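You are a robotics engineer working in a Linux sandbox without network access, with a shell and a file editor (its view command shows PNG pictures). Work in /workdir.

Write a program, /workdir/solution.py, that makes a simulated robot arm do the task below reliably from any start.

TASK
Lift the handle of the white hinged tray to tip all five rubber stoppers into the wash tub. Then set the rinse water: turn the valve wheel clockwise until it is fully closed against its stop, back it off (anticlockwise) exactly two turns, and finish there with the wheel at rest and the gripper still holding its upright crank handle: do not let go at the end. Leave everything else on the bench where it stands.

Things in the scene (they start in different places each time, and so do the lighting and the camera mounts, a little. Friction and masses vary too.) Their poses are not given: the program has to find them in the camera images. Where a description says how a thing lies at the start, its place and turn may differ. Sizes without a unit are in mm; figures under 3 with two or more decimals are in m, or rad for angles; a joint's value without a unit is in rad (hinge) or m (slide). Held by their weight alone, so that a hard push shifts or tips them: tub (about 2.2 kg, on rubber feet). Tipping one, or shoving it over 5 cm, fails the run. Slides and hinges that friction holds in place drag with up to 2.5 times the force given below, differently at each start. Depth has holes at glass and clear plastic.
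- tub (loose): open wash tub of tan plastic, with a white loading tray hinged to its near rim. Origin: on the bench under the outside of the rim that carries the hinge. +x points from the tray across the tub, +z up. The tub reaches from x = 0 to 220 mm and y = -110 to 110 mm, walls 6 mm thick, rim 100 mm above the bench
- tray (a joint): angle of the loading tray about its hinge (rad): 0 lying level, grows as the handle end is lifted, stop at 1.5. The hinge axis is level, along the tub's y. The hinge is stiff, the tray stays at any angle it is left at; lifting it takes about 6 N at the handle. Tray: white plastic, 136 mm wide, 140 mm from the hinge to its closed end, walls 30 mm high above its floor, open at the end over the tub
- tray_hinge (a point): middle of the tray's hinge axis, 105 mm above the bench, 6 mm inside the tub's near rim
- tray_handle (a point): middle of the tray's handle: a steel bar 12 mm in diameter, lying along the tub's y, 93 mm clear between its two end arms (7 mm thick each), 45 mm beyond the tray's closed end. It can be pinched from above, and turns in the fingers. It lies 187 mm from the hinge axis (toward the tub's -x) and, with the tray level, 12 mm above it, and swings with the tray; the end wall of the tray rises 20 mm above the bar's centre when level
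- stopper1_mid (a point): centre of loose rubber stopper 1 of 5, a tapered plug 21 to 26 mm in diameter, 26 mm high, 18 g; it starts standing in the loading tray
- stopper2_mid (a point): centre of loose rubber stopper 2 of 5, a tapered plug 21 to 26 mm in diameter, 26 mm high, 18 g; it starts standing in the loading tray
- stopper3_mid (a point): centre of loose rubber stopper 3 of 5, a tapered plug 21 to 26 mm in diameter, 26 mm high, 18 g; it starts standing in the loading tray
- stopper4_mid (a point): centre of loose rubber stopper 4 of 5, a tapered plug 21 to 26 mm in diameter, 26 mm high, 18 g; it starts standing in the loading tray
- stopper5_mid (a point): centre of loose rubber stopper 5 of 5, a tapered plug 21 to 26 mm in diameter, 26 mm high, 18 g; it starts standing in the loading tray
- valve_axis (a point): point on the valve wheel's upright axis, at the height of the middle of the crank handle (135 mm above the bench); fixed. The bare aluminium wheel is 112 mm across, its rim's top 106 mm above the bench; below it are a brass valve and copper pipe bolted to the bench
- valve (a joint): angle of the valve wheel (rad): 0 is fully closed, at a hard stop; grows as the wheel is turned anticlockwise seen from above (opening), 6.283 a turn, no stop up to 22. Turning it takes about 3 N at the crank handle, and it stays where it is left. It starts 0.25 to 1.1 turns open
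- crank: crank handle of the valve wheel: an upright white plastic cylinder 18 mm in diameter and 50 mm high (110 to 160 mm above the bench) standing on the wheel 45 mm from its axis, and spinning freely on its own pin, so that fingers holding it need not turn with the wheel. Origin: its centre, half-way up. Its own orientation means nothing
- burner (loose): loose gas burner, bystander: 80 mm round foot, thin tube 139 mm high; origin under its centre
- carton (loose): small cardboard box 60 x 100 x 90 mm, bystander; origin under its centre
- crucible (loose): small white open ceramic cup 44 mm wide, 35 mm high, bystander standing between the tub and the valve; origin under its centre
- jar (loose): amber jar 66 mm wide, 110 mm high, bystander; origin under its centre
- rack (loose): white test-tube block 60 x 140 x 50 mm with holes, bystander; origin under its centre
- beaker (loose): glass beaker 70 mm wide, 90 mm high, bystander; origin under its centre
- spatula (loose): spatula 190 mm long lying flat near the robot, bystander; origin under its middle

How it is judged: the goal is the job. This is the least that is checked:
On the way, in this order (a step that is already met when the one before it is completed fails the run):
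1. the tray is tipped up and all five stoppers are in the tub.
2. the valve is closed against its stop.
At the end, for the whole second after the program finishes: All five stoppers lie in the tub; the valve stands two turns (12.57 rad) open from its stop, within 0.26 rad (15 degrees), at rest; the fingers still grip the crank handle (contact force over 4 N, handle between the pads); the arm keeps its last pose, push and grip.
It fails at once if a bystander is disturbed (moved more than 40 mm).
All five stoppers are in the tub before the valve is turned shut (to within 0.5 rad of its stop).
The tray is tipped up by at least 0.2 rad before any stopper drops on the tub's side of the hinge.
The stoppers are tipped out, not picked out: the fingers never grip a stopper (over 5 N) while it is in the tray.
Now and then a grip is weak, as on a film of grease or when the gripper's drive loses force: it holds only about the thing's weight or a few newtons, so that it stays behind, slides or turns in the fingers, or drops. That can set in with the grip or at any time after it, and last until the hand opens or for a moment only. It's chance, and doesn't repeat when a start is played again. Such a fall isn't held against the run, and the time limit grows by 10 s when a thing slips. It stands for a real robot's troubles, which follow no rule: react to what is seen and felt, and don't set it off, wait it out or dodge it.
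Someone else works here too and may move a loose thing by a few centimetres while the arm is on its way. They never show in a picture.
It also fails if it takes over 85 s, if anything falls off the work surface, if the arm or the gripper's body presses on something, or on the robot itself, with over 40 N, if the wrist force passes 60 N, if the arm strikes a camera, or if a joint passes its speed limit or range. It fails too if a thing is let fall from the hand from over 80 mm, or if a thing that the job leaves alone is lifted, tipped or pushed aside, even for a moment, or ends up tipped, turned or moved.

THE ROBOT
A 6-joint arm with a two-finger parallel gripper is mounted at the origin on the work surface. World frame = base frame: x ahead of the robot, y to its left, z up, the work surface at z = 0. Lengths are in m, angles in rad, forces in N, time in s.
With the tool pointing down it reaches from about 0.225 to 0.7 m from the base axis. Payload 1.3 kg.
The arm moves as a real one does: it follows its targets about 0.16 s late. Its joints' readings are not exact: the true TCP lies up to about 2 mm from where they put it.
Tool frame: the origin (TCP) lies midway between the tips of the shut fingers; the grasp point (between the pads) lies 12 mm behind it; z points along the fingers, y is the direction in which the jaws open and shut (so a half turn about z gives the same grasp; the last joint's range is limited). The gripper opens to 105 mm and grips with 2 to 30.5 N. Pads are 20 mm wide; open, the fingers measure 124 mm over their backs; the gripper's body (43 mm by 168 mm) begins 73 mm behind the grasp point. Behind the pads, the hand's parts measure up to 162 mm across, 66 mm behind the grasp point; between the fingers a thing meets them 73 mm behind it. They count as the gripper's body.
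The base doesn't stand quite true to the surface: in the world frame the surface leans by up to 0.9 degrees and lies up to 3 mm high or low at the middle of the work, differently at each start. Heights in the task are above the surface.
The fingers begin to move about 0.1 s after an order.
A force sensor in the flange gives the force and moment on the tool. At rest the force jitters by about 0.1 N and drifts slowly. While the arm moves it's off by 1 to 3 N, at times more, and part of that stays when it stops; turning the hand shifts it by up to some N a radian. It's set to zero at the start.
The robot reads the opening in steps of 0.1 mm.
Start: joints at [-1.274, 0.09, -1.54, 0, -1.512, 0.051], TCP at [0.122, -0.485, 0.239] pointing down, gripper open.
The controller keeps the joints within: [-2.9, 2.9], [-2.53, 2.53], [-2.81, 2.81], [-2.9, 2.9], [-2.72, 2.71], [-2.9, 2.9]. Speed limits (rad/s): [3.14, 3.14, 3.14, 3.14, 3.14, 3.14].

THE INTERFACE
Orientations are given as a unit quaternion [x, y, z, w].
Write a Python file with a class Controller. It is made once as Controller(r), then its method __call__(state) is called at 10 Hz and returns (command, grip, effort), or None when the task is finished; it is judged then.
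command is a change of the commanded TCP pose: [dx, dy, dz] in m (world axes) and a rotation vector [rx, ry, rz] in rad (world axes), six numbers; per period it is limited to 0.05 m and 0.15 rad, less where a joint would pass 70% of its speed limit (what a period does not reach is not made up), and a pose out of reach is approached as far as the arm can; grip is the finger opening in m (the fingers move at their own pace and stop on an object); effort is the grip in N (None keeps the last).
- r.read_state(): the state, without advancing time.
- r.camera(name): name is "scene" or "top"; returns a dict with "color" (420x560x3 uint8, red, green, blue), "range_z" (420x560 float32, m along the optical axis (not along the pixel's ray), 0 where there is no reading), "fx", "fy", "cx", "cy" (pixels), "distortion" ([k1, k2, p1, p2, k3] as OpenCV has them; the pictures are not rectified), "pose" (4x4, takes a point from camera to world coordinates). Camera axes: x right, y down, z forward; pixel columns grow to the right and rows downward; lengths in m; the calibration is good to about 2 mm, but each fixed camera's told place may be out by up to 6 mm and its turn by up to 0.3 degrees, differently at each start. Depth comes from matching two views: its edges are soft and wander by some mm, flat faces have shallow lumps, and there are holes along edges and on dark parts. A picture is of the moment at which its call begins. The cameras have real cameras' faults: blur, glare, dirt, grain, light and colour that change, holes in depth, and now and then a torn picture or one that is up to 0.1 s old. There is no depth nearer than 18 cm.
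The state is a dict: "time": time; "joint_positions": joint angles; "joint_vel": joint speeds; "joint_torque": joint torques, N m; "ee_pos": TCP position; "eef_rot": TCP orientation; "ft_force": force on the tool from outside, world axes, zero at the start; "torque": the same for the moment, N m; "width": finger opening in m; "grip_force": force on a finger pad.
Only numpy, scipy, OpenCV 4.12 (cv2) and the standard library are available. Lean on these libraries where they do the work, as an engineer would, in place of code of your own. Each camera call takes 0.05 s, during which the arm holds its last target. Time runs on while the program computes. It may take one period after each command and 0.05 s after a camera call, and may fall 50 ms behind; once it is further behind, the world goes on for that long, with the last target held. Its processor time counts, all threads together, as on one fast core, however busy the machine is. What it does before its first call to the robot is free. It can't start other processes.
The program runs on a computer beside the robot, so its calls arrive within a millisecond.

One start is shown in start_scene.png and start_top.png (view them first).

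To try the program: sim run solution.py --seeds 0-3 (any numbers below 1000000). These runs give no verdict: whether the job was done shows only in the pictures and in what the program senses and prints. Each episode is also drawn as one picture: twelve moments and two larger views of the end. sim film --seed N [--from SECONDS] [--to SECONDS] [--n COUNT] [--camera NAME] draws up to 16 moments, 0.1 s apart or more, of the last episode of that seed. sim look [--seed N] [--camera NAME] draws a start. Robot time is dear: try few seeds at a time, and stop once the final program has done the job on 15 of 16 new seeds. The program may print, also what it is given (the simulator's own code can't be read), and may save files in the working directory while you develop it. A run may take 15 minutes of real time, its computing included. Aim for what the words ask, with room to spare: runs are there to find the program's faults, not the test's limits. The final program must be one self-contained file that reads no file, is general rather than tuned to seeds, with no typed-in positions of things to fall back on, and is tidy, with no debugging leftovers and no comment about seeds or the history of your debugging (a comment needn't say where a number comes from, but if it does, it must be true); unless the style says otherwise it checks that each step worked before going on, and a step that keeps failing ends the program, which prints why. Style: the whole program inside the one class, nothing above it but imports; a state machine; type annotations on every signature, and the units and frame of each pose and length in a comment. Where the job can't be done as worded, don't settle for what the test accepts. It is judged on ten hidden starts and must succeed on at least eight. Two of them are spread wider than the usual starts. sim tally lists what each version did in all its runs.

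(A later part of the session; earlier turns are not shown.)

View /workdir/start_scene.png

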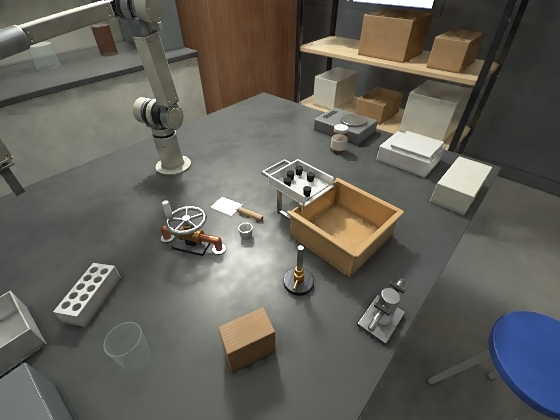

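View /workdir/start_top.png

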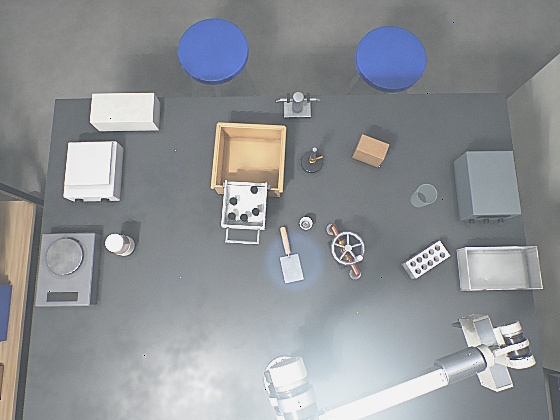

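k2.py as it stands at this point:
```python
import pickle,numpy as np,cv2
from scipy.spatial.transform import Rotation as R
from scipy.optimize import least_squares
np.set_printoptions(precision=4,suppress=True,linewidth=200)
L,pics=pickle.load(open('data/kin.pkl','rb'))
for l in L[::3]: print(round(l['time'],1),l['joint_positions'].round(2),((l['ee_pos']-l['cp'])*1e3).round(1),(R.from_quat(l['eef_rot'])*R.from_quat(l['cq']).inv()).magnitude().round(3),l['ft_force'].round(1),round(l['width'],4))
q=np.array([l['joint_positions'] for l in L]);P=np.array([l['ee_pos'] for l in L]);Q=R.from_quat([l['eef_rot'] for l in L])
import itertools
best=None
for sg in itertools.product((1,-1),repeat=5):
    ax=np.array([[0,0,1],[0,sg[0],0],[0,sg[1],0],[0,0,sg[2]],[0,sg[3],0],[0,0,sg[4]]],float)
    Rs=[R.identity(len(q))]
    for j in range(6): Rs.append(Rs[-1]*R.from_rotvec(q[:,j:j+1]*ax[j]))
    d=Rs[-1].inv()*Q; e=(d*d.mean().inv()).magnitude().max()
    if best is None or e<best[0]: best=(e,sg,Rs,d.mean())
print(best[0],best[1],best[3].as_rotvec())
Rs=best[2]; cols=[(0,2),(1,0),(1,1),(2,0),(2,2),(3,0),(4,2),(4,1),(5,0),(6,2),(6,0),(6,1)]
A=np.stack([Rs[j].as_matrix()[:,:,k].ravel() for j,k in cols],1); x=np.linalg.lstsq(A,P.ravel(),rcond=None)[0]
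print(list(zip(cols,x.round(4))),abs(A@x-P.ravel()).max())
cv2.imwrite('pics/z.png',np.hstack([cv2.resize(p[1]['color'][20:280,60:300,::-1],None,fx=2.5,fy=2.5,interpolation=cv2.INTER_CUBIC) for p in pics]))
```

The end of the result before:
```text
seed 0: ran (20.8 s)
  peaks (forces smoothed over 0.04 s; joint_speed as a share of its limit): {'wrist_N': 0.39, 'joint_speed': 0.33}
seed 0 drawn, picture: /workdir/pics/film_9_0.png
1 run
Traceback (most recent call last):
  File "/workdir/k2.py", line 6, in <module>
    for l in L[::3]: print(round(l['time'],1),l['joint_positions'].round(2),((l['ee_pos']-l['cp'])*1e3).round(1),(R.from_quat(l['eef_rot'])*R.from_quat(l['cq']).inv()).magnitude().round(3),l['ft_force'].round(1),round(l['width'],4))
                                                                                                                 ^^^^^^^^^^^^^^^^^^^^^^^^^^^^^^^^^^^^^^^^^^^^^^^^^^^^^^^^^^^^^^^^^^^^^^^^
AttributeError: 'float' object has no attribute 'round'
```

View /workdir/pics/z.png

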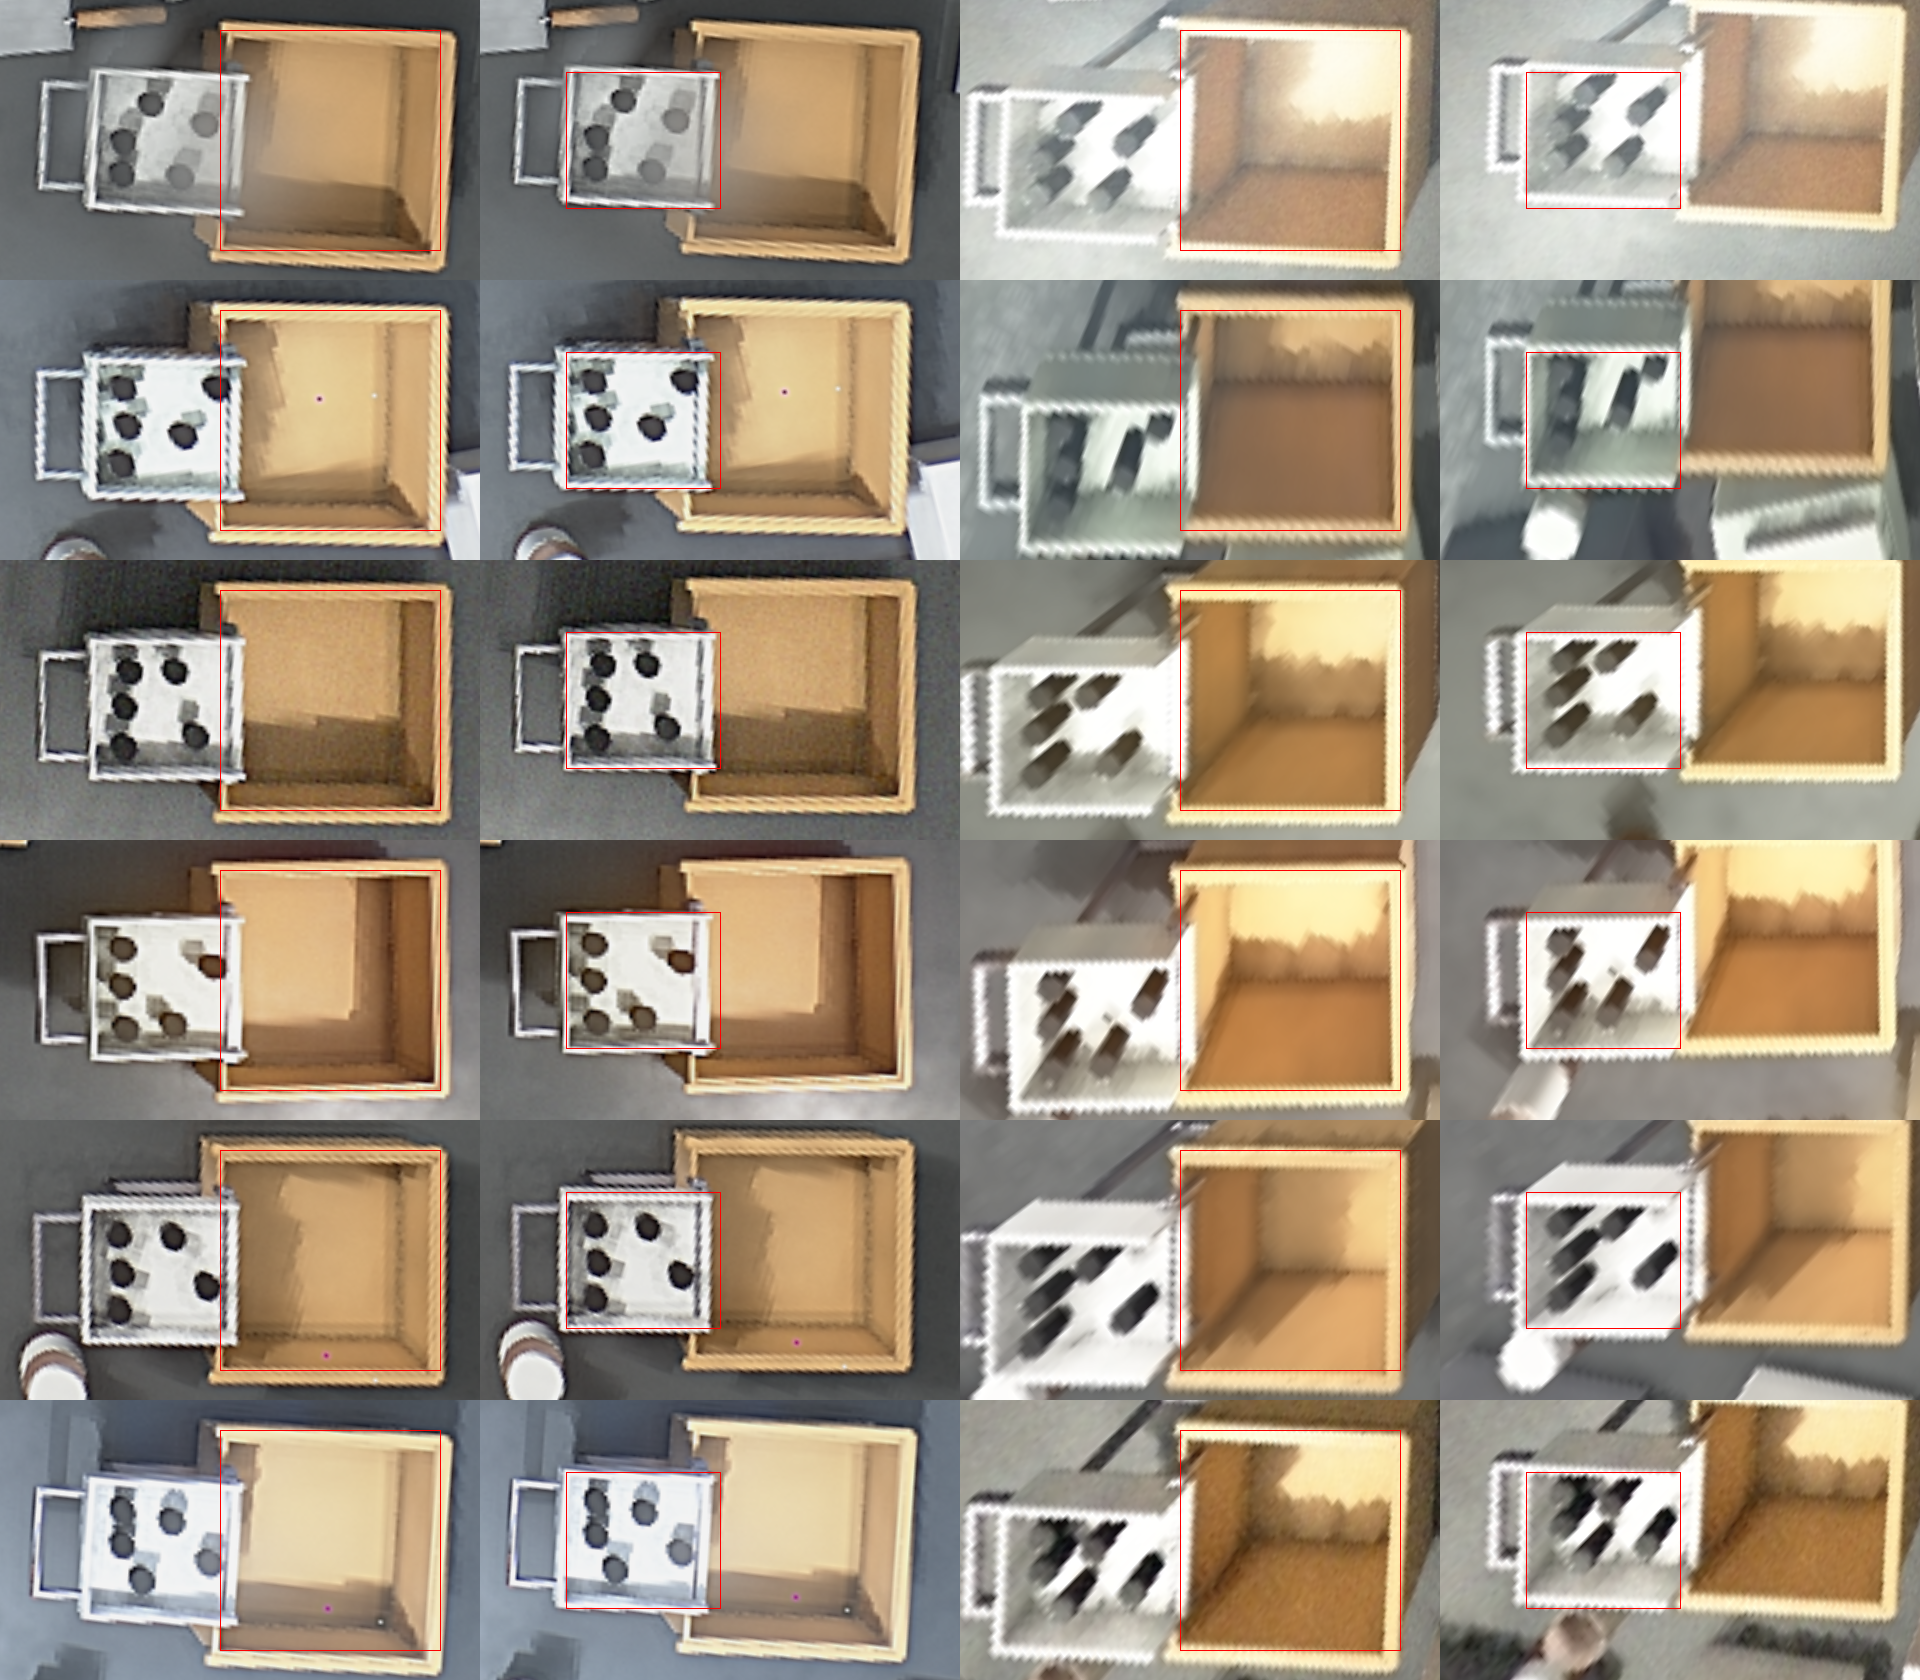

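```bash
cd /workdir; sed -i 's/(R.from_quat(l\[.eef_rot.\])\*R.from_quat(l\[.cq.\]).inv()).magnitude().round(3)/round((R.from_quat(l["eef_rot"])*R.from_quat(l["cq"]).inv()).magnitude(),3)/' k2.py; python3 k2.py
```

View /workdir/pics/z.png

```text
0.0 [-1.27  0.09 -1.54  0.   -1.51  0.05] [0. 0. 0.] 0.0 [0. 0. 0.] 0.105
0.3 [-1.26  0.08 -1.55  0.   -1.51  0.05] [-11.1 -12.7  -0.5] 0.038 [-1.7 -0.7  0.5] 0.105
0.6 [-1.17  0.01 -1.61  0.   -1.52  0.03] [-22.2 -24.2  -2.1] 0.076 [-2.2 -0.7 -0.1] 0.105
0.9 [-1.02 -0.07 -1.67  0.   -1.54  0.01] [-28.5 -31.2  -3. ] 0.098 [-2.8 -0.8 -0.6] 0.105
1.2 [-0.83 -0.13 -1.71  0.   -1.56  0.  ] [-29.6 -32.4  -3. ] 0.102 [-1.6  1.3 -1.1] 0.105
1.5 [-0.63 -0.14 -1.7   0.   -1.58  0.  ] [-27.  -26.3  -3.7] 0.086 [-3.9  1.5 -0.5] 0.105
1.8 [-0.48 -0.11 -1.65  0.   -1.59 -0.  ] [-17.4 -15.7  -0.3] 0.052 [-5.4 -0.8 -0.8] 0.105
2.1 [-0.41 -0.08 -1.62  0.   -1.6  -0.01] [-2.7 -2.1  1.4] 0.008 [-5.6 -1.2 -0.3] 0.105
2.4 [-0.41 -0.07 -1.61  0.   -1.6  -0.01] [-0.2 -0.8  1.2] 0.003 [-5.9 -0.8 -0.8] 0.105
2.7 [-0.41 -0.07 -1.61  0.   -1.6  -0.01] [-0.2 -2.   1.3] 0.012 [-5.5 -1.  -1.1] 0.105
3.0 [-0.39 -0.07 -1.61  0.   -1.6  -0.08] [ -1.  -12.4   1.2] 0.098 [-6.  -3.6 -0.2] 0.105
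3.3 [-0.32 -0.09 -1.63  0.   -1.6  -0.26] [ -2.5 -20.    0.9] 0.165 [-6.4 -3.6 -1.3] 0.105
3.6 [-0.23 -0.1  -1.64  0.   -1.6  -0.53] [ -3.3 -23.5   1. ] 0.197 [-8.4 -5.4 -2.3] 0.105
3.9 [-0.12 -0.1  -1.64  0.   -1.6  -0.82] [ -4.  -22.6   1. ] 0.192 [-6.6 -7.9 -1.9] 0.105
4.2 [-0.03 -0.09 -1.63  0.   -1.6  -1.09] [ -4.3 -17.7   1.4] 0.151 [-5.  -9.8  1. ] 0.105
4.5 [ 0.03 -0.07 -1.61  0.   -1.6  -1.28] [-2.3 -9.   1.4] 0.074 [ -4.9 -10.2  -0.8] 0.105
4.8 [ 0.05 -0.06 -1.6   0.   -1.6  -1.34] [-0.4 -1.2  1.3] 0.005 [ -4.8 -10.2  -0.9] 0.105
5.1 [ 0.05 -0.06 -1.6   0.   -1.6  -1.35] [-0.  -0.8  1.3] 0.003 [ -5.  -10.5  -0.8] 0.105
5.4 [ 0.05 -0.06 -1.6   0.   -1.6  -1.35] [-4.4 -0.7  1.3] 0.009 [-5.2 -9.8 -1.2] 0.105
5.7 [ 0.05 -0.04 -1.58  0.   -1.56 -1.35] [-14.3   0.1   1.3] 0.027 [ -4.7 -10.5  -0.4] 0.105
6.0 [ 0.05  0.01 -1.53 -0.   -1.49 -1.35] [-20.6   0.5   1.3] 0.039 [-3.3 -9.  -0.3] 0.105
6.3 [ 0.05  0.07 -1.48 -0.01 -1.4  -1.35] [-22.8  -0.1   1.2] 0.044 [ -6.2 -11.2  -0.7] 0.105
6.6 [ 0.05  0.14 -1.42 -0.01 -1.31 -1.35] [-20.8  -0.1   1.1] 0.04 [ -4.9 -11.3  -1.4] 0.105
6.9 [ 0.04  0.2  -1.37 -0.01 -1.23 -1.35] [-14.6  -0.5   1.1] 0.028 [ -5.  -10.6   1.3] 0.105
7.2 [ 0.04  0.23 -1.34 -0.02 -1.18 -1.35] [-4.3 -0.6  1.1] 0.009 [-4.1 -9.2 -1.8] 0.105
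7.5 [ 0.04  0.24 -1.33 -0.02 -1.17 -1.35] [-0.  -0.6  1.3] 0.003 [ -3.7 -10.7  -1.7] 0.105
7.8 [ 0.04  0.24 -1.33 -0.02 -1.17 -1.35] [ 0.1 -0.7  1.3] 0.003 [-3.3 -9.8 -2. ] 0.105
8.1 [ 0.04  0.24 -1.33 -0.02 -1.17 -1.32] [-2.5 -0.7  3. ] 0.054 [-4.  -9.3 -1.1] 0.105
8.4 [ 0.04  0.27 -1.31 -0.02 -1.16 -1.17] [-5.6 -0.7  4.8] 0.115 [-5.4 -9.4 -0.9] 0.105
8.7 [ 0.04  0.31 -1.27 -0.02 -1.16 -0.91] [-7.3 -0.6  5.7] 0.149 [-6.1 -9.  -1.4] 0.105
9.0 [ 0.04  0.36 -1.23 -0.02 -1.15 -0.6 ] [-7.5 -0.7  5.9] 0.155 [-7.1 -7.7 -1.3] 0.105
9.3 [ 0.04  0.41 -1.19 -0.02 -1.14 -0.31] [-6.4 -0.7  5.1] 0.132 [-6.7 -5.4 -3.1] 0.105
9.6 [ 0.04  0.45 -1.15 -0.02 -1.14 -0.08] [-3.8 -0.7  3.5] 0.082 [-5.1 -4.8 -1. ] 0.105
9.9 [ 0.04  0.47 -1.14 -0.02 -1.14  0.03] [-0.4 -0.7  1.3] 0.012 [-6.7 -3.  -1.9] 0.105
10.2 [ 0.04  0.47 -1.14 -0.02 -1.14  0.04] [ 0.1 -0.7  1.4] 0.003 [-6.2 -3.1 -1.9] 0.105
10.5 [ 0.04  0.47 -1.14 -0.02 -1.14  0.04] [ 1.8 -0.7  0.9] 0.009 [-6.  -2.8 -1.6] 0.105
10.8 [ 0.04  0.45 -1.14 -0.   -1.17  0.09] [14.2 -0.7 -3.7] 0.064 [-6.3 -3.9 -2.1] 0.105
11.1 [ 0.02  0.4  -1.18  0.04 -1.24  0.2 ] [22.4 -0.8 -4.8] 0.108 [-5.3 -3.7 -2.5] 0.105
11.4 [-0.01  0.32 -1.24  0.12 -1.34  0.37] [26.5 -1.  -5.7] 0.129 [-4.6 -2.1 -1.7] 0.105
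11.7 [-0.06  0.22 -1.32  0.21 -1.44  0.54] [25.9 -1.1 -5.3] 0.126 [-4.4 -1.4  0.6] 0.105
12.0 [-0.12  0.13 -1.4   0.3  -1.52  0.69] [20.5 -1.3 -3.7] 0.1 [-2.6 -1.3 -0.1] 0.105
12.3 [-0.16  0.06 -1.46  0.37 -1.56  0.8 ] [10.4 -1.2 -0.8] 0.05 [-2.8  0.5  0.9] 0.105
12.6 [-0.18  0.03 -1.48  0.39 -1.58  0.83] [ 0.9 -0.8  1.3] 0.005 [-1.3  0.6  2. ] 0.105
12.9 [-0.18  0.03 -1.48  0.4  -1.58  0.84] [ 0.3 -0.6  1.3] 0.003 [-1.5  0.6  1.9] 0.105
13.2 [-0.18  0.03 -1.48  0.4  -1.58  0.83] [-3.8  5.5  0.4] 0.012 [-2.1  0.2  1.8] 0.105
13.5 [-0.2   0.08 -1.42  0.36 -1.61  0.79] [-8.8 16.9  0. ] 0.036 [-2.8  1.2  1.5] 0.105
13.8 [-0.23  0.19 -1.29  0.3  -1.66  0.71] [-12.1  24.6  -0.9] 0.052 [-3.4 -1.4  2.5] 0.105
14.1 [-0.27  0.32 -1.11  0.22 -1.72  0.6 ] [-13.2  27.2  -1.1] 0.058 [-3.6  1.   2.8] 0.105
14.4 [-0.3   0.47 -0.9   0.13 -1.78  0.48] [-12.   24.7  -0.7] 0.053 [-2.4 -1.8  0.1] 0.105
14.7 [-0.33  0.61 -0.69  0.05 -1.84  0.38] [-8.4 17.1  0. ] 0.038 [-3.9 -0.3 -0.6] 0.105
15.0 [-0.34  0.72 -0.54  0.01 -1.88  0.32] [-2.4  4.5  0.9] 0.012 [-4.6 -0.6 -0.9] 0.105
15.3 [-0.35  0.74 -0.51 -0.   -1.89  0.3 ] [-0.1 -0.5  1.3] 0.003 [-4.  -0.7 -0.3] 0.105
15.6 [-0.35  0.74 -0.51 -0.   -1.89  0.3 ] [ 0.1 -0.7  1.4] 0.003 [-4.3 -1.3 -0.2] 0.105
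15.9 [-0.35  0.74 -0.51 -0.   -1.89  0.3 ] [ 0.1 -0.7  1.3] 0.003 [-3.9 -0.6 -0.6] 0.105
16.2 [-0.35  0.74 -0.51 -0.   -1.89  0.3 ] [ 0.1 -0.7  1.3] 0.003 [-4.  -0.5 -0.6] 0.105
16.5 [-0.35  0.74 -0.51 -0.   -1.89  0.3 ] [ 0.1 -0.7  1.3] 0.003 [-4.  -0.3 -0.8] 0.105
16.8 [-0.35  0.74 -0.51 -0.   -1.89  0.3 ] [ 0.1 -0.7  1.3] 0.003 [-4.  -0.4 -0.3] 0.105
17.2 [-0.35  0.74 -0.51 -0.   -1.89  0.3 ] [ 0.1 -0.7  1.3] 0.003 [-4.  -0.6 -0.4] 0.0691
17.5 [-0.35  0.74 -0.51 -0.   -1.89  0.3 ] [ 0.1 -0.7  1.3] 0.003 [-4.3 -0.5 -0.5] 0.045
17.8 [-0.35  0.74 -0.51 -0.   -1.89  0.3 ] [ 0.1 -0.7  1.3] 0.003 [-4.1  0.  -0.6] 0.045
18.1 [-0.35  0.74 -0.51 -0.   -1.89  0.3 ] [ 0.1 -0.7  1.3] 0.003 [-3.9 -0.6 -0.7] 0.045
18.5 [-0.35  0.74 -0.51 -0.   -1.89  0.3 ] [ 0.1 -0.7  1.3] 0.003 [-4.2 -0.7 -0.5] 0.015
18.8 [-0.35  0.74 -0.51 -0.   -1.89  0.3 ] [ 0.1 -0.7  1.3] 0.003 [-4.1 -0.5 -1.1] 0.0121
19.1 [-0.35  0.74 -0.51 -0.   -1.89  0.3 ] [ 0.1 -0.7  1.3] 0.003 [-3.8 -0.4 -0.7] 0.0121
19.4 [-0.35  0.74 -0.51 -0.   -1.89  0.3 ] [ 0.1 -0.7  1.3] 0.003 [-4.3 -0.8 -0.6] 0.0121
6.962186924868686e-16 (1, -1, 1, -1, 1) [-0.      0.      3.1416]
[((0, 2), np.float64(0.2234)), ((1, 0), np.float64(-0.0)), ((1, 1), np.float64(0.01)), ((2, 0), np.float64(-0.0)), ((2, 2), np.float64(0.3287)), ((3, 0), np.float64(0.0)), ((4, 2), np.float64(0.4705)), ((4, 1), np.float64(-0.0352)), ((5, 0), np.float64(-0.0)), ((6, 2), np.float64(0.2844)), ((6, 0), np.float64(-0.0)), ((6, 1), np.float64(-0.0))] 9.992007221626409e-16
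```

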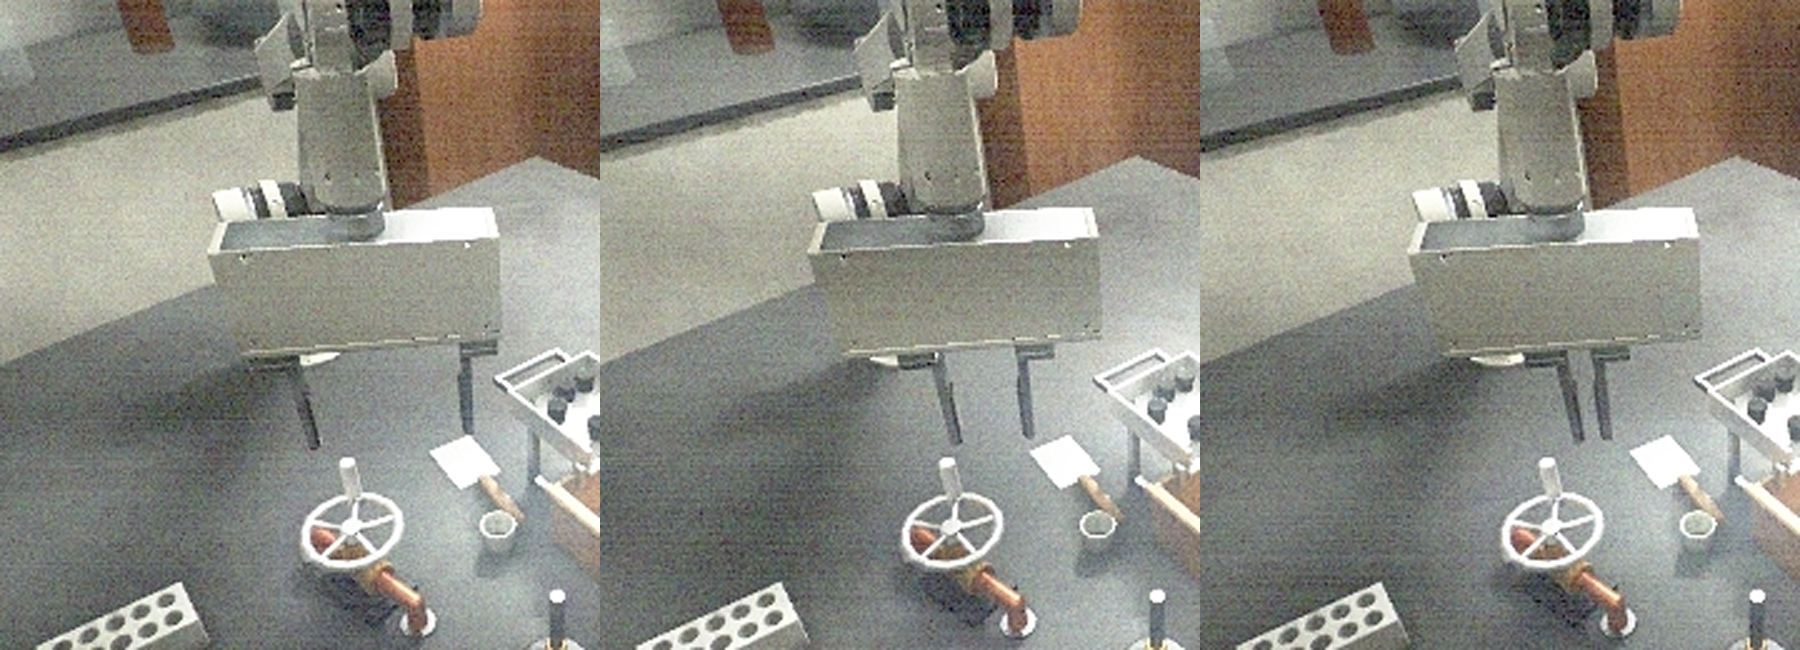

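```bash
cd /workdir; cat > solution.py <<'E'
from collections.abc import Callable, Generator
from typing import Any

import cv2
import numpy as np
from scipy.optimize import minimize
from scipy.spatial.transform import Rotation


class Controller:
    """Tips the stoppers into the tub, shuts the valve and reopens it by two turns."""

    Step = Generator[None, None, Any]
    DT = 0.1
    CAMERAS = ("top", "scene")
    GRASP_DEPTH = 0.012
    HINGE = np.array([0.006, 0.0, 0.105])
    HANDLE = np.array([-0.187, 0.0, 0.012])
    BAR_WIDTH = 0.012
    WHEEL_HEIGHT = 0.104
    CRANK_RADIUS = 0.045
    CRANK_HEIGHT = 0.135
    CRANK_WIDTH = 0.018

    def __init__(self, r: Any) -> None:
        cv2.setNumThreads(1)
        self.robot = r
        self.state = r.read_state()
        self.target = np.array(self.state["ee_pos"])
        self.target_rot = Rotation.from_quat(self.state["eef_rot"])
        self.sent = self.target.copy()
        self.sent_rot = self.target_rot
        self.grip, self.effort = 0.105, 10.0
        self.bias = np.zeros(3)
        self.rays = {}
        self.planes = {}
        self.shift = {name: np.zeros(2) for name in self.CAMERAS}
        self.phase = "survey"
        self.running = self.survey()

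    def __call__(self, state: dict) -> tuple[np.ndarray, float, float] | None:
        self.state = state
        while True:
            try:
                next(self.running)
                break
            except StopIteration as end:
                self.phase = end.value
                if self.phase in ("done", "failed"):
                    return None
                self.running = getattr(self, self.phase)()
        command = np.r_[self.target - self.sent, (self.target_rot * self.sent_rot.inv()).as_rotvec()]
        self.sent, self.sent_rot = self.target.copy(), self.target_rot
        return command, self.grip, self.effort

    # ---------------- vision
    def capture(self, name, count):
        shots = [self.robot.camera(name) for _ in range(count)]
        cam = shots[0]
        pose = np.array(cam["pose"])
        lens = np.array([[cam["fx"], 0, cam["cx"]], [0, cam["fy"], cam["cy"]], [0, 0, 1]])
        rows, cols = cam["range_z"].shape
        if name not in self.rays:
            pixels = np.dstack(np.meshgrid(np.arange(cols), np.arange(rows))).astype(np.float32)
            flat = cv2.undistortPoints(pixels.reshape(-1, 1, 2), lens, np.array(cam["distortion"]))
            self.rays[name] = (np.dstack([flat.reshape(rows, cols, 2), np.ones((rows, cols))]) @ pose[:3, :3].T).astype(np.float32)
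        ranges = np.sort([s["range_z"] for s in shots], axis=0)
        valid = (ranges > 0).sum(axis=0)
        depth = np.take_along_axis(ranges, (count - 1 - valid // 2)[None], axis=0)[0]
        depth[valid == 0] = np.nan
        cloud = self.rays[name] * depth[..., None] + pose[:3, 3].astype(np.float32)
        if name not in self.planes:
            self.planes[name] = self.fit_bench(cloud[::3, ::3].reshape(-1, 3))
        plane = self.planes[name]
        cloud[..., 2] -= cloud[..., :2] @ plane[:2] + plane[2]
        cloud[..., :2] += self.shift[name]
        color = np.mean([s["color"] for s in shots], axis=0, dtype=np.float32)
        white = np.minimum(color[..., 1], color[..., 2])
        ridge = cv2.GaussianBlur(white, (0, 0), 0.8) - cv2.GaussianBlur(white, (0, 0), 2.2)
        return dict(name=name, pose=pose, lens=lens, distortion=np.array(cam["distortion"]), cloud=cloud, color=color,
                    height=np.nan_to_num(cloud[..., 2], nan=0.06), ridge=np.tanh(ridge / 25))

    @staticmethod
    def fit_bench(points):
        x, y, z = points.T
        points = points[(x > 0.2) & (x < 0.8) & (abs(y) < 0.45) & (abs(z) < 0.035)]
        design = np.c_[points[:, :2], np.ones(len(points))]
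        keep = np.ones(len(points), bool)
        for tolerance in (0.012, 0.008, 0.006, 0.005, 0.005):
            plane = np.linalg.lstsq(design[keep], points[keep, 2], rcond=None)[0]
            keep = abs(points[:, 2] - design @ plane) < tolerance
        return plane

    def sample(self, view, layer, points):
        plane = self.planes[view["name"]]
        p = points - np.r_[self.shift[view["name"]], 0]
        p[..., 2] += p[..., :2] @ plane[:2] + plane[2]
        p = (p - view["pose"][:3, 3]) @ view["pose"][:3, :3]
        x, y = p[..., 0] / p[..., 2], p[..., 1] / p[..., 2]
        k1, k2, p1, p2, k3 = view["distortion"]
        rr = x * x + y * y
        gain = 1 + rr * (k1 + rr * (k2 + rr * k3))
        lens = view["lens"]
        u = (x * gain + 2 * p1 * x * y + p2 * (rr + 2 * x * x)) * lens[0, 0] + lens[0, 2]
        v = (y * gain + 2 * p2 * x * y + p1 * (rr + 2 * y * y)) * lens[1, 1] + lens[1, 2]
        return cv2.remap(view[layer], u.astype(np.float32), v.astype(np.float32), cv2.INTER_LINEAR)

    @staticmethod
    def place(poses, points):
        x, y, yaw = np.atleast_2d(poses).T[..., None]
        px, py, pz = np.atleast_2d(points).T
        c, s = np.cos(yaw), np.sin(yaw)
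        return np.dstack([x + c * px - s * py, y + s * px + c * py, pz + 0 * x])

    def rim_map(self, views):
        x, y = np.meshgrid(np.arange(0.0, 1.1, 0.005), np.arange(-0.75, 0.75, 0.005), indexing="ij")
        grid = np.dstack([x, y, np.full_like(x, self.WHEEL_HEIGHT)])
        maps = [np.clip(1 - abs(self.sample(v, "height", grid) - 0.11) / 0.06, 0, 1) for v in views]
        return grid[..., :2], np.mean(maps, axis=0)

    def match_tub(self, views, yaws):
        grid, rims = self.rim_map(views)
        u, v = np.mgrid[-40:41, -40:41] * 0.005
        best = (-np.inf, None)
        for yaw in yaws:
            x, y = u * np.cos(yaw) + v * np.sin(yaw) + 0.04, abs(v * np.cos(yaw) - u * np.sin(yaw))
            shape = np.zeros(x.shape, np.float32)
            shape[(x > -0.12) & (x < 0) & (y < 0.09)] = -0.4
            shape[(x > -0.008) & (x < 0.228) & (y < 0.118)] = 1
            shape[(x > 0.012) & (x < 0.208) & (y < 0.098)] = -0.4
            shape[(x > -0.134) & (x < 0.015) & (y < 0.068)] = 0.6
            _, score, _, (j, i) = cv2.minMaxLoc(cv2.matchTemplate(rims, shape, cv2.TM_CCORR))
            score /= shape[shape > 0].sum()
            if score > best[0]:
                best = (score, np.r_[grid[i + 40, j + 40] - 0.04 * np.array([np.cos(yaw), np.sin(yaw)]), yaw])
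        return best

    def refine(self, score, guess, spans, counts):
        axes = [np.linspace(-s, s, n) for s, n in zip(spans, counts)]
        poses = guess + np.stack(np.meshgrid(*axes), axis=-1).reshape(-1, 3)
        start = poses[np.argmax(score(poses))]
        simplex = start + np.vstack([np.zeros(3), np.diag(np.array(spans) / counts)])
        fit = minimize(lambda p: -score(p)[0], start, method="Nelder-Mead",
                       options=dict(initial_simplex=simplex, xatol=3e-4, fatol=1e-3, maxfev=80))
        return -fit.fun, fit.x

    def tray_points(self, points, angle):
        return self.HINGE + Rotation.from_rotvec([0, angle, 0]).apply(points)

    def fit_tub(self, view, guess, angle):
        def line(a, b, n): return np.linspace(a, b, n)
        rim = np.vstack([line((0.01, s * 0.112, 0.1), (0.22, s * 0.112, 0.1), 20) for s in (-1, 1)] + [line((0.222, -0.11, 0.1), (0.222, 0.11, 0.1), 20)])
        tray = np.vstack([line((-0.14, s * 0.067, 0.032), (0.01, s * 0.067, 0.032), 20) for s in (-1, 1)]
                         + [line((-0.141, -0.065, 0.032), (-0.141, 0.065, 0.032), 20), line((-0.187, -0.05, 0.014), (-0.187, 0.05, 0.014), 25)]
                         + [line((-0.187, s * 0.05, 0.014), (-0.15, s * 0.05, 0.014), 6) for s in (-1, 1)])
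        model = np.vstack([rim, self.tray_points(tray, angle)])
        def score(poses):
            points = self.place(poses, model)
            height = self.sample(view, "height", points)
            return (self.sample(view, "ridge", points) * (height < model[:, 2] + 0.05) + np.clip(1 - abs(height - model[:, 2]) / 0.08, 0, 1)).mean(axis=1)
        return self.refine(score, guess, (0.014, 0.014, 0.08), (9, 9, 9))

    def fit_wheel(self, view, centre):
        turn = np.linspace(0, 2 * np.pi, 40, endpoint=False)
        ring = np.c_[0.052 * np.cos(turn), 0.052 * np.sin(turn), np.full(40, self.WHEEL_HEIGHT)]
        spokes = np.vstack([ring[::8] * (f, f, 1) for f in np.linspace(0.3, 0.8, 6)])
        model = np.vstack([ring, spokes])
        def score(poses):
            return self.sample(view, "ridge", self.place(poses, model)).mean(axis=1)
        return self.refine(score, np.r_[centre, 0], (0.012, 0.012, np.pi / 5), (9, 9, 13))

    def crank_angle(self, views, fits):
        """returns (evidence, angle)"""
        post = np.array([(self.CRANK_RADIUS, 0, h) for h in (0.135, 0.145, 0.155)])
        turn = np.radians(np.arange(0, 360, 3))
        rise = np.mean([self.sample(v, "height", self.place(np.c_[np.tile(f[:2], (len(turn), 1)), turn], post)).mean(axis=1) for v, f in zip(views, fits)], axis=0)
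        rough = turn[np.argmax(rise)]
        pitch = 2 * np.pi / 5
        offsets = [(f[2] - rough + pitch / 2) % pitch - pitch / 2 for f in fits]
        return rise.max(), rough + np.mean(offsets), offsets

    def find_valve(self, views):
        grid, rims = self.rim_map(views)
        radius = np.hypot(*np.mgrid[-18:19, -18:19]) * 0.005
        shape = np.select([radius < 0.012, abs(radius - 0.052) < 0.007, (radius > 0.066) & (radius < 0.085)], [1, 1, -0.6]).astype(np.float32)
        match = cv2.filter2D(rims, -1, shape)
        found = []
        for _ in range(3):
            centre = grid[np.unravel_index(np.argmax(match), match.shape)]
            match[np.linalg.norm(grid - centre, axis=2) < 0.08] = -np.inf
            scores, fits = zip(*(self.fit_wheel(v, centre) for v in views))
            found.append((np.mean(scores), np.array(fits), scores))
        return found
E
cat > t1.py <<'E'
import pickle,numpy as np,time,glob,sys
from solution import Controller
np.set_printoptions(precision=4,suppress=True,linewidth=200)
class Fake:
    def __init__(s,fr): s.fr=fr; s.i={'top':0,'scene':0}
    def read_state(s): return s.fr[0]['st']
    def camera(s,n): s.i[n]+=1; return s.fr[(s.i[n]-1)%len(s.fr)][n]
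Controller.survey=lambda s:None
for i in range(8):
    c=Controller(Fake(pickle.load(open(f'data/s{i}.pkl','rb')))); t=time.time()
    V=[c.capture(n,5) for n in c.CAMERAS]; t1=time.time()
    sc,g=c.match_tub(V,np.radians(np.arange(-90,91,5))); t2=time.time()
    F=[c.fit_tub(v,g,0) for v in V]; t3=time.time()
    W=c.find_valve(V); t4=time.time()
    print(i,'t',np.diff([t,t1,t2,t3,t4]),'tub',round(sc,2),c.match_tub(V[1:],g[2]+np.radians(np.arange(-20,21,5)))[0],[round(float(f[0]),2) for f in F],F[0][1]-g,F[1][1]-F[0][1])
    b=max(W,key=lambda w:w[0]); print('    valve',np.array([w[0] for w in W]),np.array(b[2]),b[1][1]-b[1][0],np.hstack(c.crank_angle(V,b[1])))
E
python3 t1.py
```

```text
0 t [0.1084 0.0297 0.0283 0.0583] tub 0.63 0.66553074 [1.47, 1.41] [0.0002 0.0016 0.0621] [-0.0055 -0.0018 -0.0039]
    valve [0.0976 0.7916 0.2344] [0.8226 0.7605] [-0.0041 -0.0024  0.0219] [ 0.1497  2.4221 -0.0497 -0.0278]
1 t [0.1021 0.0262 0.0275 0.0544] tub 0.56 0.613854 [1.51, 1.47] [-0.0032  0.0034  0.0471] [ 0.0035 -0.0046 -0.0079]
    valve [0.089  0.7015 0.3103] [0.7987 0.6042] [ 0.0037 -0.0103 -0.0168] [0.1525 6.0611 0.0481 0.0313]
2 t [0.0876 0.027  0.0271 0.0552] tub 0.65 0.6531172 [1.51, 1.58] [0.0013 0.0008 0.0469] [-0.0073  0.0026  0.007 ]
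    valve [0.1002 0.8152 0.3696] [0.838  0.7924] [-0.007   0.0016  0.0004] [0.1521 4.5712 0.0157 0.016 ]
3 t [0.0861 0.0261 0.0273 0.0537] tub 0.65 0.64294827 [1.54, 1.52] [-0.0002  0.0004  0.0399] [-0.0014  0.0035 -0.0162]
    valve [0.0875 0.7626 0.3198] [0.7687 0.7564] [ 0.0003  0.0039 -0.011 ] [0.1512 3.9249 0.0558 0.0448]
4 t [0.0878 0.026  0.0265 0.0541] tub 0.62 0.64217925 [1.52, 1.46] [-0.0034 -0.0038  0.055 ] [-0.0024  0.0039  0.0058]
    valve [0.7951 0.1125 0.3759] [0.8198 0.7704] [0.0008 0.0008 0.0293] [ 0.149   0.1967 -0.0274  0.0019]
5 t [0.0852 0.0256 0.0262 0.056 ] tub 0.6 0.62989444 [1.53, 1.51] [-0.0027  0.0022  0.0538] [-0.0004 -0.0035  0.0061]
    valve [0.808  0.0863 0.2928] [0.849 0.767] [ 0.0016 -0.0016  0.0067] [ 0.1516  4.5897 -0.0214 -0.0147]
6 t [0.0861 0.0263 0.0292 0.0528] tub 0.63 0.6434543 [1.53, 1.47] [-0.0018  0.0022  0.0208] [ 0.0054 -0.0009  0.0023]
    valve [0.701  0.0857 0.3252] [0.8406 0.5614] [0.0038 0.0019 0.0086] [ 0.1519  5.6766 -0.0349 -0.0263]
7 t [0.0867 0.026  0.028  0.0554] tub 0.64 0.6516704 [1.54, 1.36] [ 0.0011 -0.0004  0.037 ] [ 0.0016  0.0071 -0.0073]
    valve [0.6486 0.0826 0.3293] [0.7858 0.5114] [-0.0024  0.0045 -0.0052] [0.1507 0.3508 0.0393 0.0341]
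```

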